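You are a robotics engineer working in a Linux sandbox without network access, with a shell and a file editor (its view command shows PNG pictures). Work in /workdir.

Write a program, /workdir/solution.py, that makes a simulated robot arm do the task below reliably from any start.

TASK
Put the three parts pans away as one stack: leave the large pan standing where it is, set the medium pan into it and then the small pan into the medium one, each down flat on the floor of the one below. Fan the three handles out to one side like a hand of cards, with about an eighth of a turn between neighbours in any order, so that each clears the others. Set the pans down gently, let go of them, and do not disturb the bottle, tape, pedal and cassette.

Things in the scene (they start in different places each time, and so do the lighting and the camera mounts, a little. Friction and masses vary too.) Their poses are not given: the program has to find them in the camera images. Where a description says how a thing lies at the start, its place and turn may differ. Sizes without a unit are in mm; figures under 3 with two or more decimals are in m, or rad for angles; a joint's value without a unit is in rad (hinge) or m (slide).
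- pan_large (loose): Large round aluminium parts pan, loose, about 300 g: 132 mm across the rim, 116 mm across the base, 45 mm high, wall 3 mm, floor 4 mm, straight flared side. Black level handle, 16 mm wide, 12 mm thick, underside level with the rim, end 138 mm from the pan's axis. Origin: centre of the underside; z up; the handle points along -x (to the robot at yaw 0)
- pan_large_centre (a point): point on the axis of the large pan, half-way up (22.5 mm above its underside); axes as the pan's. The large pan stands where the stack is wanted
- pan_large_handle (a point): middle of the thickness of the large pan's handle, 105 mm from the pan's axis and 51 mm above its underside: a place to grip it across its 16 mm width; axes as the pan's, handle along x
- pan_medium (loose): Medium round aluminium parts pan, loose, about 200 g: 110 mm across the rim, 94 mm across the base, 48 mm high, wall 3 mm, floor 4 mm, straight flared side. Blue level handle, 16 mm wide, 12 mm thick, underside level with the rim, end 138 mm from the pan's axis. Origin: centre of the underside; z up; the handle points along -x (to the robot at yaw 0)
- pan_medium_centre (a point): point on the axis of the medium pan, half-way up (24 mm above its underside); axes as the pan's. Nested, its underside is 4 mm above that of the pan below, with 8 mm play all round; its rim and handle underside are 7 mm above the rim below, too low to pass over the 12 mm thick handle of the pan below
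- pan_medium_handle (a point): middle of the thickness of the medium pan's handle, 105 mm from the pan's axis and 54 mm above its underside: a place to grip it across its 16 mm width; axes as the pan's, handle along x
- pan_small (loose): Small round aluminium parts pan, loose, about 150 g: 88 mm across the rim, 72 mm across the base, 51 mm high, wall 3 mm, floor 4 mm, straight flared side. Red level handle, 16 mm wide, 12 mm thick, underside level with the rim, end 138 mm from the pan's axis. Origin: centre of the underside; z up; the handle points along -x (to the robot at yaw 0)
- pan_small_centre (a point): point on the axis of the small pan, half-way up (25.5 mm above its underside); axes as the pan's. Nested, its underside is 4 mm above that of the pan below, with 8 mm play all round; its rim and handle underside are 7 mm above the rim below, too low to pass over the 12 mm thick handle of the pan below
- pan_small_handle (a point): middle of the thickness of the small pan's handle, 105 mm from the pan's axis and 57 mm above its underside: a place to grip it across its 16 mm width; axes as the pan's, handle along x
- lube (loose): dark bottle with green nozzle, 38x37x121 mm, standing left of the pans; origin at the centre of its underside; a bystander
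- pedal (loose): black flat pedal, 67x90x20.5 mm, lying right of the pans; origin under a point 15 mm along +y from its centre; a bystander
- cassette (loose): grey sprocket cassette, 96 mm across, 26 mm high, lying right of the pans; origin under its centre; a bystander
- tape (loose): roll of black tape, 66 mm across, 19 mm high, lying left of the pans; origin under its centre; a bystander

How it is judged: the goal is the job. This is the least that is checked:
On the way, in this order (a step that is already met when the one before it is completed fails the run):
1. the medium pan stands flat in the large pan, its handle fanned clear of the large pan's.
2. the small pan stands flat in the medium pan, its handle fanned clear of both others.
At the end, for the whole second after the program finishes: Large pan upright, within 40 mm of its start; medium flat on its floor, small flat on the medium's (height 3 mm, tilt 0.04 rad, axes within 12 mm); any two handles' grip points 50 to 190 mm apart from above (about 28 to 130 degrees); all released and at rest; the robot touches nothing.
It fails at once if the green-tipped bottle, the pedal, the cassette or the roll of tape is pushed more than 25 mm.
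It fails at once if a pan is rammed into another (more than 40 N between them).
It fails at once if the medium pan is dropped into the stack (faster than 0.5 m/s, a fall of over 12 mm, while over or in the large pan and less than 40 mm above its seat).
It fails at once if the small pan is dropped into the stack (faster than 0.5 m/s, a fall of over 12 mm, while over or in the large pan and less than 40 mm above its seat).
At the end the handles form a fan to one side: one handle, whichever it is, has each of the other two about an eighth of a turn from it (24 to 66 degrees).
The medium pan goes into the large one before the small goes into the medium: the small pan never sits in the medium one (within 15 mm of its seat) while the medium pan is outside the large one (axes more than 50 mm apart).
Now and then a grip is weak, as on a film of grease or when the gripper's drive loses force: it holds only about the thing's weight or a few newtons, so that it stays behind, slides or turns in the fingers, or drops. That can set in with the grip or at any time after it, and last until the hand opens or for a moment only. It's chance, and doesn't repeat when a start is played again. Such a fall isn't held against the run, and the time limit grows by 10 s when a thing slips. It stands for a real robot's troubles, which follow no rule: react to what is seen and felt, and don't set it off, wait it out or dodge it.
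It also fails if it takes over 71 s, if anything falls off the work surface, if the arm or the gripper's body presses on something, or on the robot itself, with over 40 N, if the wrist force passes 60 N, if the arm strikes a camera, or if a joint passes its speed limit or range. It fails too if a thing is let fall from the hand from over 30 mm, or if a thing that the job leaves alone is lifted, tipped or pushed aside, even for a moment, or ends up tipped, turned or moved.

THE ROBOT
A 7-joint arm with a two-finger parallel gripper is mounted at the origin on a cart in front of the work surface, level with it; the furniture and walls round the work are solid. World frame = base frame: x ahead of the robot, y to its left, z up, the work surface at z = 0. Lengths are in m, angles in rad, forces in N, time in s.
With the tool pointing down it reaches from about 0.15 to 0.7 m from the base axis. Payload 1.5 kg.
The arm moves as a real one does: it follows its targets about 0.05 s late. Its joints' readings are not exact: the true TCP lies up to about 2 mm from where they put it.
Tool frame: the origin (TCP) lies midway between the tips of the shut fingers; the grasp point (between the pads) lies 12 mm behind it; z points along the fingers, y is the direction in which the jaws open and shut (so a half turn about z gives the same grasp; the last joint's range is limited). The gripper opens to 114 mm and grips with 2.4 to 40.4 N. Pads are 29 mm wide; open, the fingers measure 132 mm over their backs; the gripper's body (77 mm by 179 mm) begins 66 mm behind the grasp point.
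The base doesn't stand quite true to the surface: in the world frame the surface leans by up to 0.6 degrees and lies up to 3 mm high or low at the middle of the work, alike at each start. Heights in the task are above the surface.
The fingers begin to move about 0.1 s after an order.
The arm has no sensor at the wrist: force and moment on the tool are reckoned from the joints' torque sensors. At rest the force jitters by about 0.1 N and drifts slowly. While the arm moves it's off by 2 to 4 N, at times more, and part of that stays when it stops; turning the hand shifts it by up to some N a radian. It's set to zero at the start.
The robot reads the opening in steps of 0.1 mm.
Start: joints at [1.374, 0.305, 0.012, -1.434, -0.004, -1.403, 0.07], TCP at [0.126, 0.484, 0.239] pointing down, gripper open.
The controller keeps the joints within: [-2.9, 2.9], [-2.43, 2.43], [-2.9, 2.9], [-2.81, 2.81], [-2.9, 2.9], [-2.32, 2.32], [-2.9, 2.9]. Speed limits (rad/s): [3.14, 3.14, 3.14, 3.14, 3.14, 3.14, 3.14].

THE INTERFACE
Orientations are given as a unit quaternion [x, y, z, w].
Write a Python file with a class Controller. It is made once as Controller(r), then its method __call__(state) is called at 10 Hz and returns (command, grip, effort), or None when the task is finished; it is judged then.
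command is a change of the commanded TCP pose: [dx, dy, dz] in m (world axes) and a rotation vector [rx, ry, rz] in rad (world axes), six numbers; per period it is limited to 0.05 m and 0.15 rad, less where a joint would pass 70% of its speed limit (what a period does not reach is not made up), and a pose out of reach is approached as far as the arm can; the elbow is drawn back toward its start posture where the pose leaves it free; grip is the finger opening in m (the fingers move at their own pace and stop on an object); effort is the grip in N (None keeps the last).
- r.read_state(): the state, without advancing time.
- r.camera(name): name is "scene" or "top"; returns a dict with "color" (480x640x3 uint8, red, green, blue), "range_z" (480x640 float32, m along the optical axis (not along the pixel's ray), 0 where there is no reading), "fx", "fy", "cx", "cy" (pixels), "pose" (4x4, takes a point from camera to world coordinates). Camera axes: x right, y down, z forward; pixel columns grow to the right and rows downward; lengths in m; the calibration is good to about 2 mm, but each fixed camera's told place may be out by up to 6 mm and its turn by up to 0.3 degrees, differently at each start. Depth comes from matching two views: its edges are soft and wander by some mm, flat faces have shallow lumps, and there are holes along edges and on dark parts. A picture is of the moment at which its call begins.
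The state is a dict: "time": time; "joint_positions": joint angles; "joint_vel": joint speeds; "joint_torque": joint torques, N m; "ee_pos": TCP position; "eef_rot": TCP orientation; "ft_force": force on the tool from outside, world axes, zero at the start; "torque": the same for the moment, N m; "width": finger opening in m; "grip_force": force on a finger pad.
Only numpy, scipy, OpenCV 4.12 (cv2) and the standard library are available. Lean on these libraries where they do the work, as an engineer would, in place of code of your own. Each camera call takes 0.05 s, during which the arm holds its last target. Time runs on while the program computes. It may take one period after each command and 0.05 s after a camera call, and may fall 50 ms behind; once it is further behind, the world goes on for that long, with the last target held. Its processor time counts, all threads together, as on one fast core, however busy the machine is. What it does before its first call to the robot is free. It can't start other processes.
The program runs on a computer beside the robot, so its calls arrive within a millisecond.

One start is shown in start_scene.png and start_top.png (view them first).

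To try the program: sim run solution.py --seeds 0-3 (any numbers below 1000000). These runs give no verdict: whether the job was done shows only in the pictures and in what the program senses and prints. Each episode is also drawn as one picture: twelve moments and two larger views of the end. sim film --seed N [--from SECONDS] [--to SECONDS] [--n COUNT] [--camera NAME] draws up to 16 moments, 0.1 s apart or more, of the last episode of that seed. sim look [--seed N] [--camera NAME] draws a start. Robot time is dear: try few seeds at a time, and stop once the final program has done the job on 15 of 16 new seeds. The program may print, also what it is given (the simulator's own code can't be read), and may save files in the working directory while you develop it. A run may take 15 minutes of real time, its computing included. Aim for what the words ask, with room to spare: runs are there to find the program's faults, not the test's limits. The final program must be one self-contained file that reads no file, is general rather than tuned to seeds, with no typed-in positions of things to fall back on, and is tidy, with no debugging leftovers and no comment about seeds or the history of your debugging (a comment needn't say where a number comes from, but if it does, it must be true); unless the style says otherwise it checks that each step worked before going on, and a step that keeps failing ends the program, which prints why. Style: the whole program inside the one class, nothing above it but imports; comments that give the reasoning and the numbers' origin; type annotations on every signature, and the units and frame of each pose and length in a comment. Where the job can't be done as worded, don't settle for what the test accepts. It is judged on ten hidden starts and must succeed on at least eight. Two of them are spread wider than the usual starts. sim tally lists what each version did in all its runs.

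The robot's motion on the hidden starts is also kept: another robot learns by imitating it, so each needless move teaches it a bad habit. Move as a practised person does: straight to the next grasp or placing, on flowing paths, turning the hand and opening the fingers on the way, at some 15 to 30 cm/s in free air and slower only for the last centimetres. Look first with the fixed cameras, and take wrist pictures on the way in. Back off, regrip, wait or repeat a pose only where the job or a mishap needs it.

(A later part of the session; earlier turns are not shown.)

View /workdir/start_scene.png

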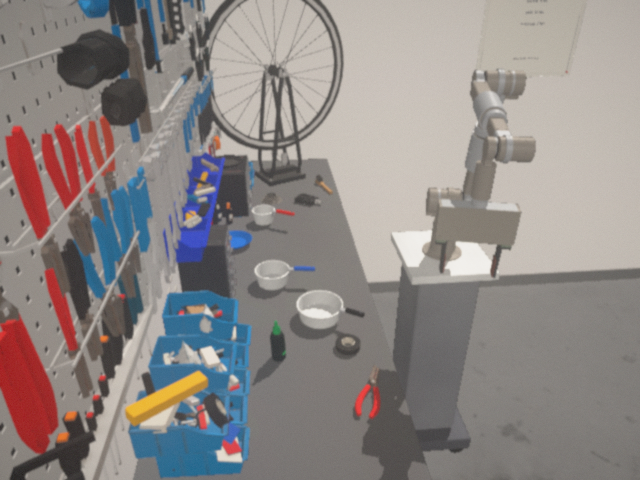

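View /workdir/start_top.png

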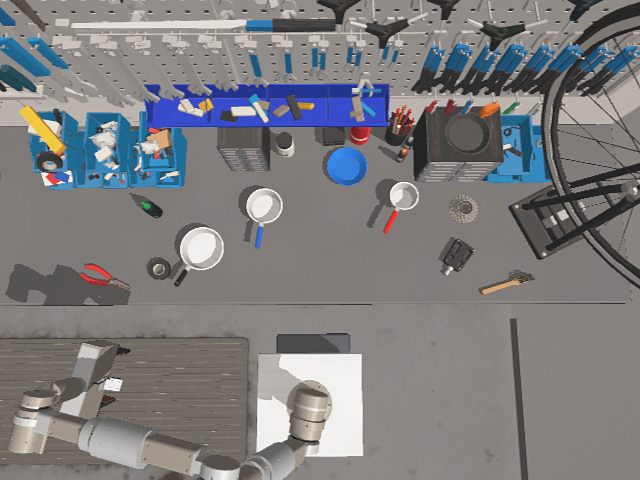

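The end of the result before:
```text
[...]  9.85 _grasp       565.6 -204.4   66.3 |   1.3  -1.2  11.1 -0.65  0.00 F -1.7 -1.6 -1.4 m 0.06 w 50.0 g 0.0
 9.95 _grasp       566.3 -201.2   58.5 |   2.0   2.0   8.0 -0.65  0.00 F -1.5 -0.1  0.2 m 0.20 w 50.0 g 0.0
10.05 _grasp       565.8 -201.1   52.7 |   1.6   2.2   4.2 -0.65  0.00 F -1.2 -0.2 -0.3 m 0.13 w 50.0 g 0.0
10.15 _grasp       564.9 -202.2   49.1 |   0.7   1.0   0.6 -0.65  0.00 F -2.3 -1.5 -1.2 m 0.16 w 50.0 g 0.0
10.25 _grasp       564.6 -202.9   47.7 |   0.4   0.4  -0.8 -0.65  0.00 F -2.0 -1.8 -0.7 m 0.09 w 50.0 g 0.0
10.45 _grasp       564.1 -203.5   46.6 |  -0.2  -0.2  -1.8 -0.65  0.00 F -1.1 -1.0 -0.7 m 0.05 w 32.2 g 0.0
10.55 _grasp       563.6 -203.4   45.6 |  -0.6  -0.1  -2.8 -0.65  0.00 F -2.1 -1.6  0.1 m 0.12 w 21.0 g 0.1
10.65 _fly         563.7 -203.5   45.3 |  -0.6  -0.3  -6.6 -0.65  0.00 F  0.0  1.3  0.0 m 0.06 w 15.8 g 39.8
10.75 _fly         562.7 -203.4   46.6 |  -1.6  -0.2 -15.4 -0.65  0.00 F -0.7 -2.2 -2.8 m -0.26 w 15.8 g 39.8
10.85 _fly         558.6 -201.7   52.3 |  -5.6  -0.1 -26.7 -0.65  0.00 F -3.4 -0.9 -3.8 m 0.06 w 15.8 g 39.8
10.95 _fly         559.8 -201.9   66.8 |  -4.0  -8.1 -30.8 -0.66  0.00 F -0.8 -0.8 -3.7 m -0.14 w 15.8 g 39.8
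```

```bash
cd /workdir/dev; cat > a2.py <<'E'
import pickle,numpy as np,glob
from scipy.spatial.transform import Rotation as Ro
np.set_printoptions(suppress=True,linewidth=200,precision=3)
for f in sorted(glob.glob('logs/*.pkl')):
    log=pickle.load(open(f,'rb'))['log'];print(f)
    R=Ro.from_quat([l['eef_rot'] for l in log]);F=R.inv().apply([l['ft_force'] for l in log]);M=R.inv().apply([l['torque'] for l in log]);T=np.array([l['joint_torque'] for l in log]);Q=np.array([l['joint_positions'] for l in log])
    m=np.array([l['tag'] in('_grasp','_fly') for l in log])[1:]
    A=np.diff(F,axis=0)[m];print(' F noise',A.std(0)/1.41,'M noise',np.diff(M,axis=0)[m].std(0)/1.41,'tau',np.diff(T,axis=0)[m].std(0)/1.41)
    for k in(0,1):
        y=np.diff(M[:,k])[m];c=np.linalg.lstsq(A,y,rcond=None)[0];print(' ',c,np.median(abs(A@c-y))*1.48/1.41)
    if '0254' in f:
        for i in range(15,80):print(log[i]['time'].__round__(2),F[i],M[i],T[i,4:],Q[i,4:])
E
python3 a2.py
```

```text
logs/0254_1263.pkl
 F noise [0.945 0.957 0.808] M noise [0.112 0.077 0.058] tau [0.933 1.486 0.555 0.857 0.172 0.148 0.058]
  [ 0.022 -0.034  0.086] 0.06565570901599987
  [ 0.024 -0.004 -0.004] 0.05961100395136075
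1.75 [-1.066  3.182  1.092] [0.196 0.061 0.047] [-0.062  0.445 -0.017] [ 0.147 -1.277  0.934]
1.85 [-1.924  1.629  0.525] [0.025 0.076 0.124] [-0.137  0.435 -0.082] [ 0.152 -1.274  0.984]
1.95 [-0.279  1.776  1.71 ] [0.006 0.2   0.101] [-0.467  0.302 -0.06 ] [ 0.149 -1.27   1.008]
2.05 [-0.676  2.679  0.572] [0.177 0.057 0.056] [-0.665  0.42  -0.1  ] [ 0.146 -1.259  1.01 ]
2.15 [-1.099  2.026 -0.321] [-0.067  0.049  0.084] [-0.535  0.525 -0.135] [ 0.138 -1.246  1.006]
2.25 [-2.869  1.132 -0.57 ] [-0.035  0.109  0.196] [-0.841  0.551 -0.195] [ 0.131 -1.227  1.006]
2.35 [-0.648  1.665  0.201] [ 0.021 -0.011  0.014] [-0.618  0.478  0.013] [ 0.125 -1.214  1.008]
2.45 [-1.364  0.903  1.312] [0.082 0.025 0.077] [-0.831  0.325 -0.021] [ 0.118 -1.203  1.012]
2.55 [-1.836  0.622  1.545] [0.084 0.059 0.116] [-0.884  0.328 -0.045] [ 0.111 -1.193  1.015]
2.65 [-0.4    1.536 -0.035] [ 0.001 -0.018  0.007] [-0.588  0.415  0.038] [ 0.104 -1.19   1.019]
2.75 [ 0.197  0.407 -1.206] [-0.123 -0.039 -0.029] [-0.499  0.375  0.083] [ 0.097 -1.188  1.023]
2.85 [-1.599  1.623  0.268] [0.032 0.055 0.105] [-0.731  0.41  -0.049] [ 0.091 -1.188  1.027]
2.95 [-0.854  1.09   1.686] [0.079 0.055 0.056] [-0.751  0.292  0.019] [ 0.084 -1.192  1.03 ]
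3.05 [-1.543  1.879  1.298] [ 0.108 -0.081  0.104] [-0.902  0.45  -0.045] [ 0.08  -1.186  1.035]
3.15 [0.33  0.965 1.802] [-0.008 -0.179  0.026] [-0.759 -0.156  0.001] [ 0.074 -1.191  1.04 ]
3.25 [-0.522  1.8    3.278] [ 0.038 -0.181  0.001] [-0.885 -0.05   0.044] [ 0.067 -1.209  1.044]
3.35 [0.169 1.05  3.217] [ 0.137 -0.164 -0.027] [-0.887 -0.234 -0.038] [ 0.06  -1.228  1.039]
3.45 [-2.677 -1.764  2.542] [ 0.205 -0.328  0.071] [-1.509 -0.287 -0.156] [ 0.057 -1.243  1.023]
3.55 [-1.633 -0.369  1.655] [ 0.074 -0.172  0.062] [-1.113 -0.166 -0.171] [ 0.05  -1.247  0.987]
3.65 [-1.446  0.374  3.408] [ 0.172 -0.134  0.06 ] [-1.146  0.288 -0.132] [ 0.044 -1.249  0.928]
3.75 [-2.041  0.785  1.171] [ 0.019 -0.025  0.167] [-0.929  0.51  -0.215] [ 0.038 -1.237  0.85 ]
3.85 [0.069 0.898 0.923] [-0.013 -0.163 -0.015] [-0.673  0.413 -0.039] [ 0.033 -1.224  0.761]
3.95 [-1.289  1.111  1.809] [ 0.074 -0.095  0.076] [-0.826  0.542 -0.133] [ 0.027 -1.209  0.664]
4.05 [-0.298  1.343  2.166] [ 0.046 -0.137  0.025] [-0.718  0.456 -0.081] [ 0.021 -1.196  0.566]
4.15 [-2.038  1.207  3.582] [ 0.189 -0.076  0.131] [-0.964  0.49  -0.198] [ 0.017 -1.182  0.463]
4.25 [0.707 0.948 2.65 ] [ 0.1   -0.181 -0.079] [-0.686  0.32   0.004] [ 0.012 -1.17   0.346]
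4.35 [-0.611  0.34   2.172] [ 0.033 -0.151  0.019] [-0.74   0.467 -0.093] [ 0.008 -1.159  0.231]
4.45 [ 0.028 -0.726  2.822] [ 0.048 -0.16  -0.012] [-0.881  0.374 -0.052] [ 0.004 -1.149  0.115]
4.55 [-0.703  0.482  1.965] [ 0.045 -0.125  0.035] [-0.694  0.478 -0.092] [ 0.001 -1.14  -0.   ]
4.7 [ 1.745 -3.018  4.108] [ 0.908 -0.061 -0.256] [-1.097  0.171  0.187] [ 0.003 -1.127 -0.121]
4.85 [ 0.662 -1.299  2.803] [ 0.468  0.013 -0.121] [-0.563  0.307  0.049] [-0.001 -1.125 -0.235]
4.95 [-0.942  0.375  2.779] [ 0.012 -0.191  0.023] [-0.6    0.531 -0.088] [-0.004 -1.121 -0.335]
5.05 [-2.078  1.839  2.615] [-0.096 -0.224  0.079] [-0.285  0.511 -0.132] [-0.005 -1.115 -0.447]
5.15 [-0.355  0.074  1.409] [ 0.068 -0.083  0.039] [-0.379  0.362 -0.084] [-0.004 -1.11  -0.543]
5.25 [-1.286  2.084  3.158] [ 0.022 -0.262  0.019] [-0.245  0.466 -0.044] [-0.007 -1.104 -0.612]
5.35 [-2.447 -1.1    0.987] [-0.152 -0.11   0.181] [ 0.038  0.565 -0.258] [-0.004 -1.096 -0.65 ]
5.45 [-1.481  1.593  2.413] [-0.001 -0.145  0.072] [ 0.145  0.355 -0.121] [-0.003 -1.077 -0.673]
5.55 [-1.036  0.785  1.495] [ 0.048 -0.094  0.086] [ 0.051  0.355 -0.184] [ 0.001 -1.066 -0.677]
5.65 [-0.543  0.834  1.361] [-0.049 -0.088  0.051] [0.038 0.243 0.02 ] [ 0.001 -1.059 -0.681]
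5.75 [-1.875  0.634  2.057] [ 0.072 -0.106  0.049] [-0.133  0.494 -0.042] [ 0.001 -1.053 -0.688]
5.85 [-0.908  0.518  1.369] [-0.015 -0.1    0.059] [-0.059  0.347 -0.013] [ 0.001 -1.048 -0.678]
5.95 [-0.399  0.261  1.962] [ 0.013 -0.158  0.001] [-0.135  0.328 -0.073] [ 0.001 -1.042 -0.677]
6.05 [-0.988 -0.313  1.809] [ 0.012 -0.127  0.06 ] [-0.149  0.437 -0.116] [ 0.001 -1.037 -0.678]
6.15 [-0.268  0.79   1.608] [ 0.032 -0.148 -0.002] [-0.057  0.319 -0.063] [ 0.001 -1.032 -0.679]
6.25 [-0.143  1.967  1.912] [ 0.085 -0.15  -0.014] [ 0.038  0.244 -0.005] [ 0.001 -1.026 -0.679]
6.35 [-1.548  1.872  2.245] [ 0.112 -0.1    0.081] [ 0.008  0.36  -0.15 ] [ 0.001 -1.021 -0.679]
6.45 [-2.084 -0.446  1.729] [-0.018 -0.072  0.163] [-0.151  0.547 -0.208] [ 0.001 -1.016 -0.68 ]
6.55 [-1.824  0.637  1.615] [ 0.015 -0.076  0.137] [-0.075  0.451 -0.189] [ 0.001 -1.011 -0.68 ]
6.65 [-0.634 -0.381  1.241] [-0.066 -0.138  0.038] [-0.101  0.39  -0.108] [ 0.001 -1.005 -0.68 ]
6.75 [0.311 1.166 1.893] [ 0.057 -0.172 -0.04 ] [-0.019  0.269 -0.006] [ 0.001 -1.    -0.68 ]
6.85 [-0.34   0.744  1.298] [ 0.009 -0.143  0.009] [ 0.003  0.299 -0.058] [ 0.001 -0.995 -0.68 ]
6.95 [-0.869 -0.333  1.186] [-0.047 -0.127  0.047] [-0.112  0.412 -0.093] [ 0.001 -0.99  -0.68 ]
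7.05 [-1.587  0.417  1.253] [-0.026 -0.112  0.111] [-0.088  0.42  -0.178] [ 0.001 -0.985 -0.68 ]
7.15 [-0.385  0.074  1.134] [-0.047 -0.153  0.011] [-0.051  0.346 -0.124] [ 0.001 -0.979 -0.68 ]
7.25 [-2.437 -0.716  1.178] [-0.063 -0.063  0.184] [-0.114  0.542 -0.254] [ 0.001 -0.974 -0.68 ]
7.35 [-0.407 -1.19   2.211] [-0.037 -0.155  0.033] [-0.193  0.465 -0.098] [ 0.001 -0.969 -0.68 ]
7.45 [-0.847 -0.021  2.455] [ 0.063 -0.124  0.058] [-0.097  0.424 -0.112] [ 0.001 -0.964 -0.68 ]
7.55 [-2.736  0.278  1.427] [-0.007 -0.062  0.194] [ 0.012  0.506 -0.246] [ 0.001 -0.959 -0.68 ]
7.65 [-2.939 -0.163 -4.135] [ 0.181 -0.075  0.042] [-0.061  0.646 -0.057] [ 0.    -0.955 -0.689]
7.75 [-2.05   0.153 -4.498] [0.29  0.002 0.028] [-0.041  0.013  0.01 ] [ 0.001 -0.953 -0.688]
7.85 [-1.833 -0.287 -3.954] [0.174 0.108 0.075] [-0.095 -0.098  0.001] [ 0.001 -0.953 -0.687]
7.95 [-2.347  1.312 -1.011] [-0.009  0.026  0.148] [ 0.008 -0.189 -0.106] [ 0.001 -0.951 -0.679]
8.05 [-0.338  0.542 -0.734] [-0.018 -0.049 -0.007] [-0.014 -0.333 -0.001] [ 0.001 -0.951 -0.679]
8.15 [-1.799  0.916  0.01 ] [0.05  0.05  0.103] [-0.12  -0.217 -0.105] [ 0.001 -0.957 -0.679]
8.25 [-0.645 -0.179  0.931] [ 0.005 -0.016  0.025] [-0.297 -0.252 -0.005] [ 0.002 -0.98  -0.679]
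logs/2991_1175.pkl
 F noise [0.865 0.923 0.859] M noise [0.149 0.146 0.044] tau [0.681 1.351 0.599 0.99  0.259 0.278 0.048]
  [-0.003 -0.164 -0.044] 0.01763178643283265
  [ 0.164 -0.    -0.012] 0.01579143573891676
logs/3144_1177.pkl
 F noise [0.879 0.814 0.778] M noise [0.059 0.074 0.036] tau [0.901 1.487 0.734 0.796 0.169 0.194 0.046]
  [-0.007 -0.067  0.009] 0.017090931207770183
  [ 0.07   0.    -0.043] 0.01342403471803951
logs/3696_1260.pkl
 F noise [0.78  0.885 0.819] M noise [0.077 0.095 0.06 ] tau [0.826 1.269 0.551 0.852 0.186 0.204 0.062]
  [-0.007 -0.061  0.012] 0.033475584013803364
  [ 0.052  0.003 -0.091] 0.029563314703387075
```

```bash
cd /workdir/dev; cat > a3.py <<'E'
import pickle,numpy as np,glob,sys
from scipy.spatial.transform import Rotation as Ro
np.set_printoptions(suppress=True,linewidth=250,precision=2)
for f in sorted(glob.glob('logs/*.pkl')):
    log=pickle.load(open(f,'rb'))['log'];print(f)
    R=Ro.from_quat([l['eef_rot'] for l in log]);Fw=np.array([l['ft_force'] for l in log]);Mw=np.array([l['torque'] for l in log])
    tag=np.array([l['tag'] for l in log]);m=np.isin(tag,['_grasp','_fly'])[1:]
    for name,W in(('tool',np.c_[R.inv().apply(Fw),R.inv().apply(Mw)]),('world',np.c_[Fw,Mw])):
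        d=np.diff(W,axis=0)[m];c=np.linalg.lstsq(d[:,:3],d[:,3:],rcond=None)[0];print(name,(np.median(abs(d[:,:3]@c-d[:,3:]),0)*1.48/1.41).round(3).tolist(),c.T.round(3).tolist())
    W=np.c_[R.inv().apply(Fw),R.inv().apply(Mw)]
    k=np.argmax(tag=='_fly')-2;d=np.diff(W[:k],axis=0);C=d.T@d/len(d)/2+np.diag([.1]*3+[.01]*3)**2
    w=np.array([0,0,1,0,-.085,0]);g=np.linalg.solve(C,w);sig=1/np.sqrt(g@w);g/=g@w
    print('sigma',sig,g);s=W@g
    for i in range(0,len(s),20):print('%5.1f %-10s'%(log[i]['time'],tag[i]),''.join(t[1] for t in tag[i:i+20]),s[i:i+20].round(1))
E
python3 a3.py
```

```text
logs/0254_1263.pkl
tool [0.066, 0.06, 0.028] [[0.022, -0.034, 0.086], [0.024, -0.004, -0.004], [-0.049, 0.001, -0.009]]
world [0.072, 0.058, 0.048] [[-0.004, 0.047, -0.073], [0.0, 0.016, -0.005], [0.039, 0.0, -0.006]]
sigma 0.17373385309625816 [ 0.17  0.01  0.38 -1.87 -7.3   5.15]
  0.0 _grasp     gggggggggggggggggggg [ 0.   0.1  0.   0.3  0.1  0.3  0.2  0.   0.1  0.  -0.1  0.  -0.1  0.  -0.  -0.3 -0.1 -0.3 -0.3 -0.1]
  2.2 _grasp     ggggggggffffffffffff [-0.4  0.1  0.3  0.3  0.1 -0.1 -0.1  0.2  1.2  2.2  2.4  2.1  2.9  1.8  2.   1.1  1.5  1.4  1.8  1.9]
  4.2 _fly       ffffffffffffffffffff [ 1.9  1.9  2.1  1.6 -0.8 -0.4  2.4  2.9  1.2  3.   2.   2.1  1.4  1.4  1.4  1.4  1.8  1.7  1.6  1.6]
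  6.3 _feel_down fffffffffffffflllggg [ 1.5  1.7  1.5  1.7  1.7  1.5  1.6  1.6  1.6  1.5  2.1  1.9  1.5 -1.6 -2.5 -2.5 -0.2  0.  -0.2  0.5]
  8.3 _grasp     gggggggggggggggggggg [ 0.2 -0.9  0.1 -0.2  0.3 -0.2  0.2  0.   0.2  0.1 -0.5 -0.4 -0.2 -0.1 -0.6  0.2 -0.   0.1  0.2 -0.1]
 10.4 _grasp     ggffffffffffffffffff [ 0.  -0.1  0.2  1.7  3.2  2.2  1.3  1.5  1.1  1.3  1.6  1.3 -0.3 -1.4  3.1  2.   1.8  2.   1.9  1.5]
 12.6 _fly       ffffffffffflllwwwwww [ 2.   1.8  1.8  1.4  1.9  2.   1.3  1.4  1.9  1.4 -0.2 -0.3 -0.8  0.  -0.1 -0.1  0.5  0.2 -0.2 -0.2]
 14.6 _withdraw  wwwwwwj [ 0.1 -0.   0.2  0.1  0.2  0.1 -0.3]
logs/2991_1175.pkl
tool [0.018, 0.016, 0.017] [[-0.003, -0.164, -0.044], [0.164, -0.0, -0.012], [0.036, 0.016, 0.001]]
world [0.02, 0.023, 0.025] [[-0.004, 0.169, 0.033], [-0.155, 0.006, -0.005], [-0.029, 0.013, -0.002]]
sigma 0.2502769168961215 [ 1.27  0.61  0.26  4.39 -8.68  5.8 ]
  0.0 _grasp     gggggggggggggggggggg [ 0.   0.2  0.2  0.6  0.3 -0.1 -0.1  0.1  0.2  0.3 -0.   0.2  0.   0.2  0.4  0.1  0.5  0.4  0.4  0.2]
  2.3 _grasp     gggggggggfffffffffff [ 0.2  0.3  0.1 -0.1  0.1  0.3 -0.1 -0.   0.3  0.8  2.2  2.6  2.2  1.7  1.9  1.9  2.5  2.5  2.2  2.6]
  4.3 _fly       ffffffffffffffffffff [2.5 2.2 2.1 2.2 2.6 2.1 2.4 2.2 2.5 2.  2.3 1.6 2.1 2.4 2.4 2.4 2.2 2.3 2.3 2.3]
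  6.4 _fly       ffffffffflllgggggggg [ 2.3  2.2  2.3  2.3  2.3  2.3  2.   2.2 -1.  -1.8 -3.4 -0.1 -0.3  0.1  0.2  0.1 -0.2 -0.4  0.2 -0.2]
  8.4 _grasp     ggggggggggggggggggff [ 0.   0.2  0.2  0.4 -0.1  0.2  0.1 -0.1 -0.  -0.5 -0.2  0.4 -0.1 -0.2 -0.2 -0.3  0.   0.  -0.3  0.6]
 10.5 _fly       ffffffffffffffffffff [1.8 1.6 1.1 1.2 1.  1.3 2.  1.3 1.3 1.7 1.9 2.2 2.2 2.  1.7 1.9 2.  1.7 1.3 1.6]
 12.6 _feel_down fffflllwwwwwwwwwwwwj [ 1.5  1.9  1.6 -1.5 -3.  -4.5 -0.1  0.5  0.5  0.6  0.3 -0.   0.3  0.2  0.3  0.4  0.1  0.5  0.2  0.6]
logs/3144_1177.pkl
tool [0.017, 0.013, 0.016] [[-0.007, -0.067, 0.009], [0.07, 0.0, -0.043], [-0.012, 0.03, -0.001]]
world [0.02, 0.016, 0.024] [[-0.004, 0.074, -0.011], [-0.063, -0.005, -0.035], [0.011, 0.021, -0.001]]
sigma 0.30004471469984234 [  1.07  -0.06  -0.44  -2.31 -16.93  -0.98]
  0.0 _grasp     gggggggggggggggggggg [0.  0.1 0.3 0.1 0.3 0.4 0.6 0.2 0.2 0.6 0.2 0.2 0.1 0.1 0.8 0.6 0.1 0.3 0.4 0.5]
  2.3 _grasp     gggggggggggggggggggg [ 0.1  0.6  0.4 -0.   0.6  0.5  0.5  0.5 -0.1  0.1  0.7  0.7  0.2  0.2 -0.1  0.5  0.2 -0.1 -0.   0.1]
  4.3 _grasp     ggffffffffffffffffff [0.2 0.1 0.1 1.4 2.4 1.8 0.9 1.5 1.1 2.9 2.2 1.9 2.1 2.  1.8 1.4 1.9 1.6 2.  1.8]
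  6.3 _fly       ffffffffffffffffffll [2.1 0.7 2.  2.  2.4 2.5 2.4 2.8 2.2 2.  2.  2.4 2.  1.5 2.  2.  2.6 2.9 1.7 1.8]
  8.4 _let_go    lggggggggggggggggggg [ 0.3  0.4  0.4 -0.2  0.1  0.1  1.   0.7  0.2  0.8  0.7  0.5  0.8  0.5  0.6  0.7  1.1  0.7  0.7  0.8]
 10.4 _grasp     ggggggggggffffffffff [ 0.9  0.8  0.8  0.4  0.3 -0.3  0.5  0.4  0.6  0.8  1.  -1.9  1.   1.1  1.4  1.2  1.9  1.4  1.4  2.4]
 12.6 _fly       ffffffffffffffffflll [ 1.6  1.2  1.   1.3  1.4  0.6  0.6  1.2  1.2  1.1  1.9  1.6  1.   1.2  1.4  0.9  0.8 -0.3 -0.   0.4]
 14.6 _withdraw  wwwwwwwwwwwwj [0.5 0.5 0.3 0.4 0.6 0.3 0.9 0.7 0.2 1.  0.3 0.5 0.6]
logs/3696_1260.pkl
tool [0.033, 0.03, 0.029] [[-0.007, -0.061, 0.012], [0.052, 0.003, -0.091], [-0.022, 0.051, -0.001]]
world [0.046, 0.033, 0.037] [[0.012, 0.064, -0.021], [-0.053, -0.009, -0.077], [0.029, 0.042, -0.002]]
sigma 0.5680235137893287 [  0.57  -1.12   0.05 -15.74 -11.17  11.11]
  0.0 _grasp     gggggggggggggggggggg [ 0.   0.3  0.3 -0.8  0.4 -0.6  0.4 -0.9  0.2 -0.2  0.3 -0.6  0.1  0.8  0.5  0.6  0.1 -0.4  0.6  0.7]
  2.3 _grasp     gggggggggggggggggggg [ 0.2  0.7  0.5  0.6 -0.  -0.5 -0.1 -0.5 -0.1  0.2 -0.3 -0.3  1.1 -0.4 -0.7  0.3 -0.6  0.3  0.4 -0.3]
  4.3 _grasp     gggfffffffsssfffffff [ -0.1   1.3   1.1  -0.9   2.2   1.9   3.3   4.6   2.9   2.3  -1.6 -13.7   0.9   2.4   1.3   4.7   0.9   3.8   1.9   3.3]
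  6.4 _fly       ffffsssfffffffffffff [ 3.5  3.2  2.7  2.4  2.9 -0.2  2.7  3.6  1.9  3.6  1.9  4.1  1.8  2.6  4.1  4.5  3.1  4.3  4.3  5.5]
  8.6 _fly       fffssspppppppppppppl [ 4.3  4.2  3.4  5.9  8.1  5.   5.3  5.1  3.7  4.8  4.5  4.2  4.5 -3.3 -0.6 -1.7 -2.2 -4.  -4.2 -3.7]
 10.7 _let_go    llwwwwwwwwwwwwwwwwww [-3.8  1.7  1.1 -3.3  1.5  1.1  2.2  0.3  1.8  1.9  1.6  1.4  1.6  0.8  0.8  0.8 -0.1  0.6 -0.4 -0.3]
 12.7 _withdraw  wggggggggggggggggggg [-0.8  0.4  0.4 -0.5  0.7 -0.1 -0.2  0.7  0.4  0.   0.5 -0.1 -0.2  0.4  0.5 -0.3 -0.2 -0.4  0.5 -0.5]
 15.2 _grasp     gggffffffffffsssffff [ 0.4  0.7  0.7  1.6 -6.1  2.2  0.8  0.7  0.8  1.3  1.7  1.3  3.   0.5 -0.3  1.9  0.9  3.1  4.3  1.2]
 17.6 _fly       ffffffffffffffflllww [ 1.   4.1  1.1  0.6  1.  -0.1  1.   1.4  1.2  0.7  1.   0.9  1.1 -0.9 -2.2 -3.7 -8.4  0.7  0.6  0.2]
 19.6 _withdraw  wwwwwwwwwwj [ 0.2  1.   0.4 -0.5  0.2  0.7  0.6  0.8  0.4  0.1 -0.2]
```

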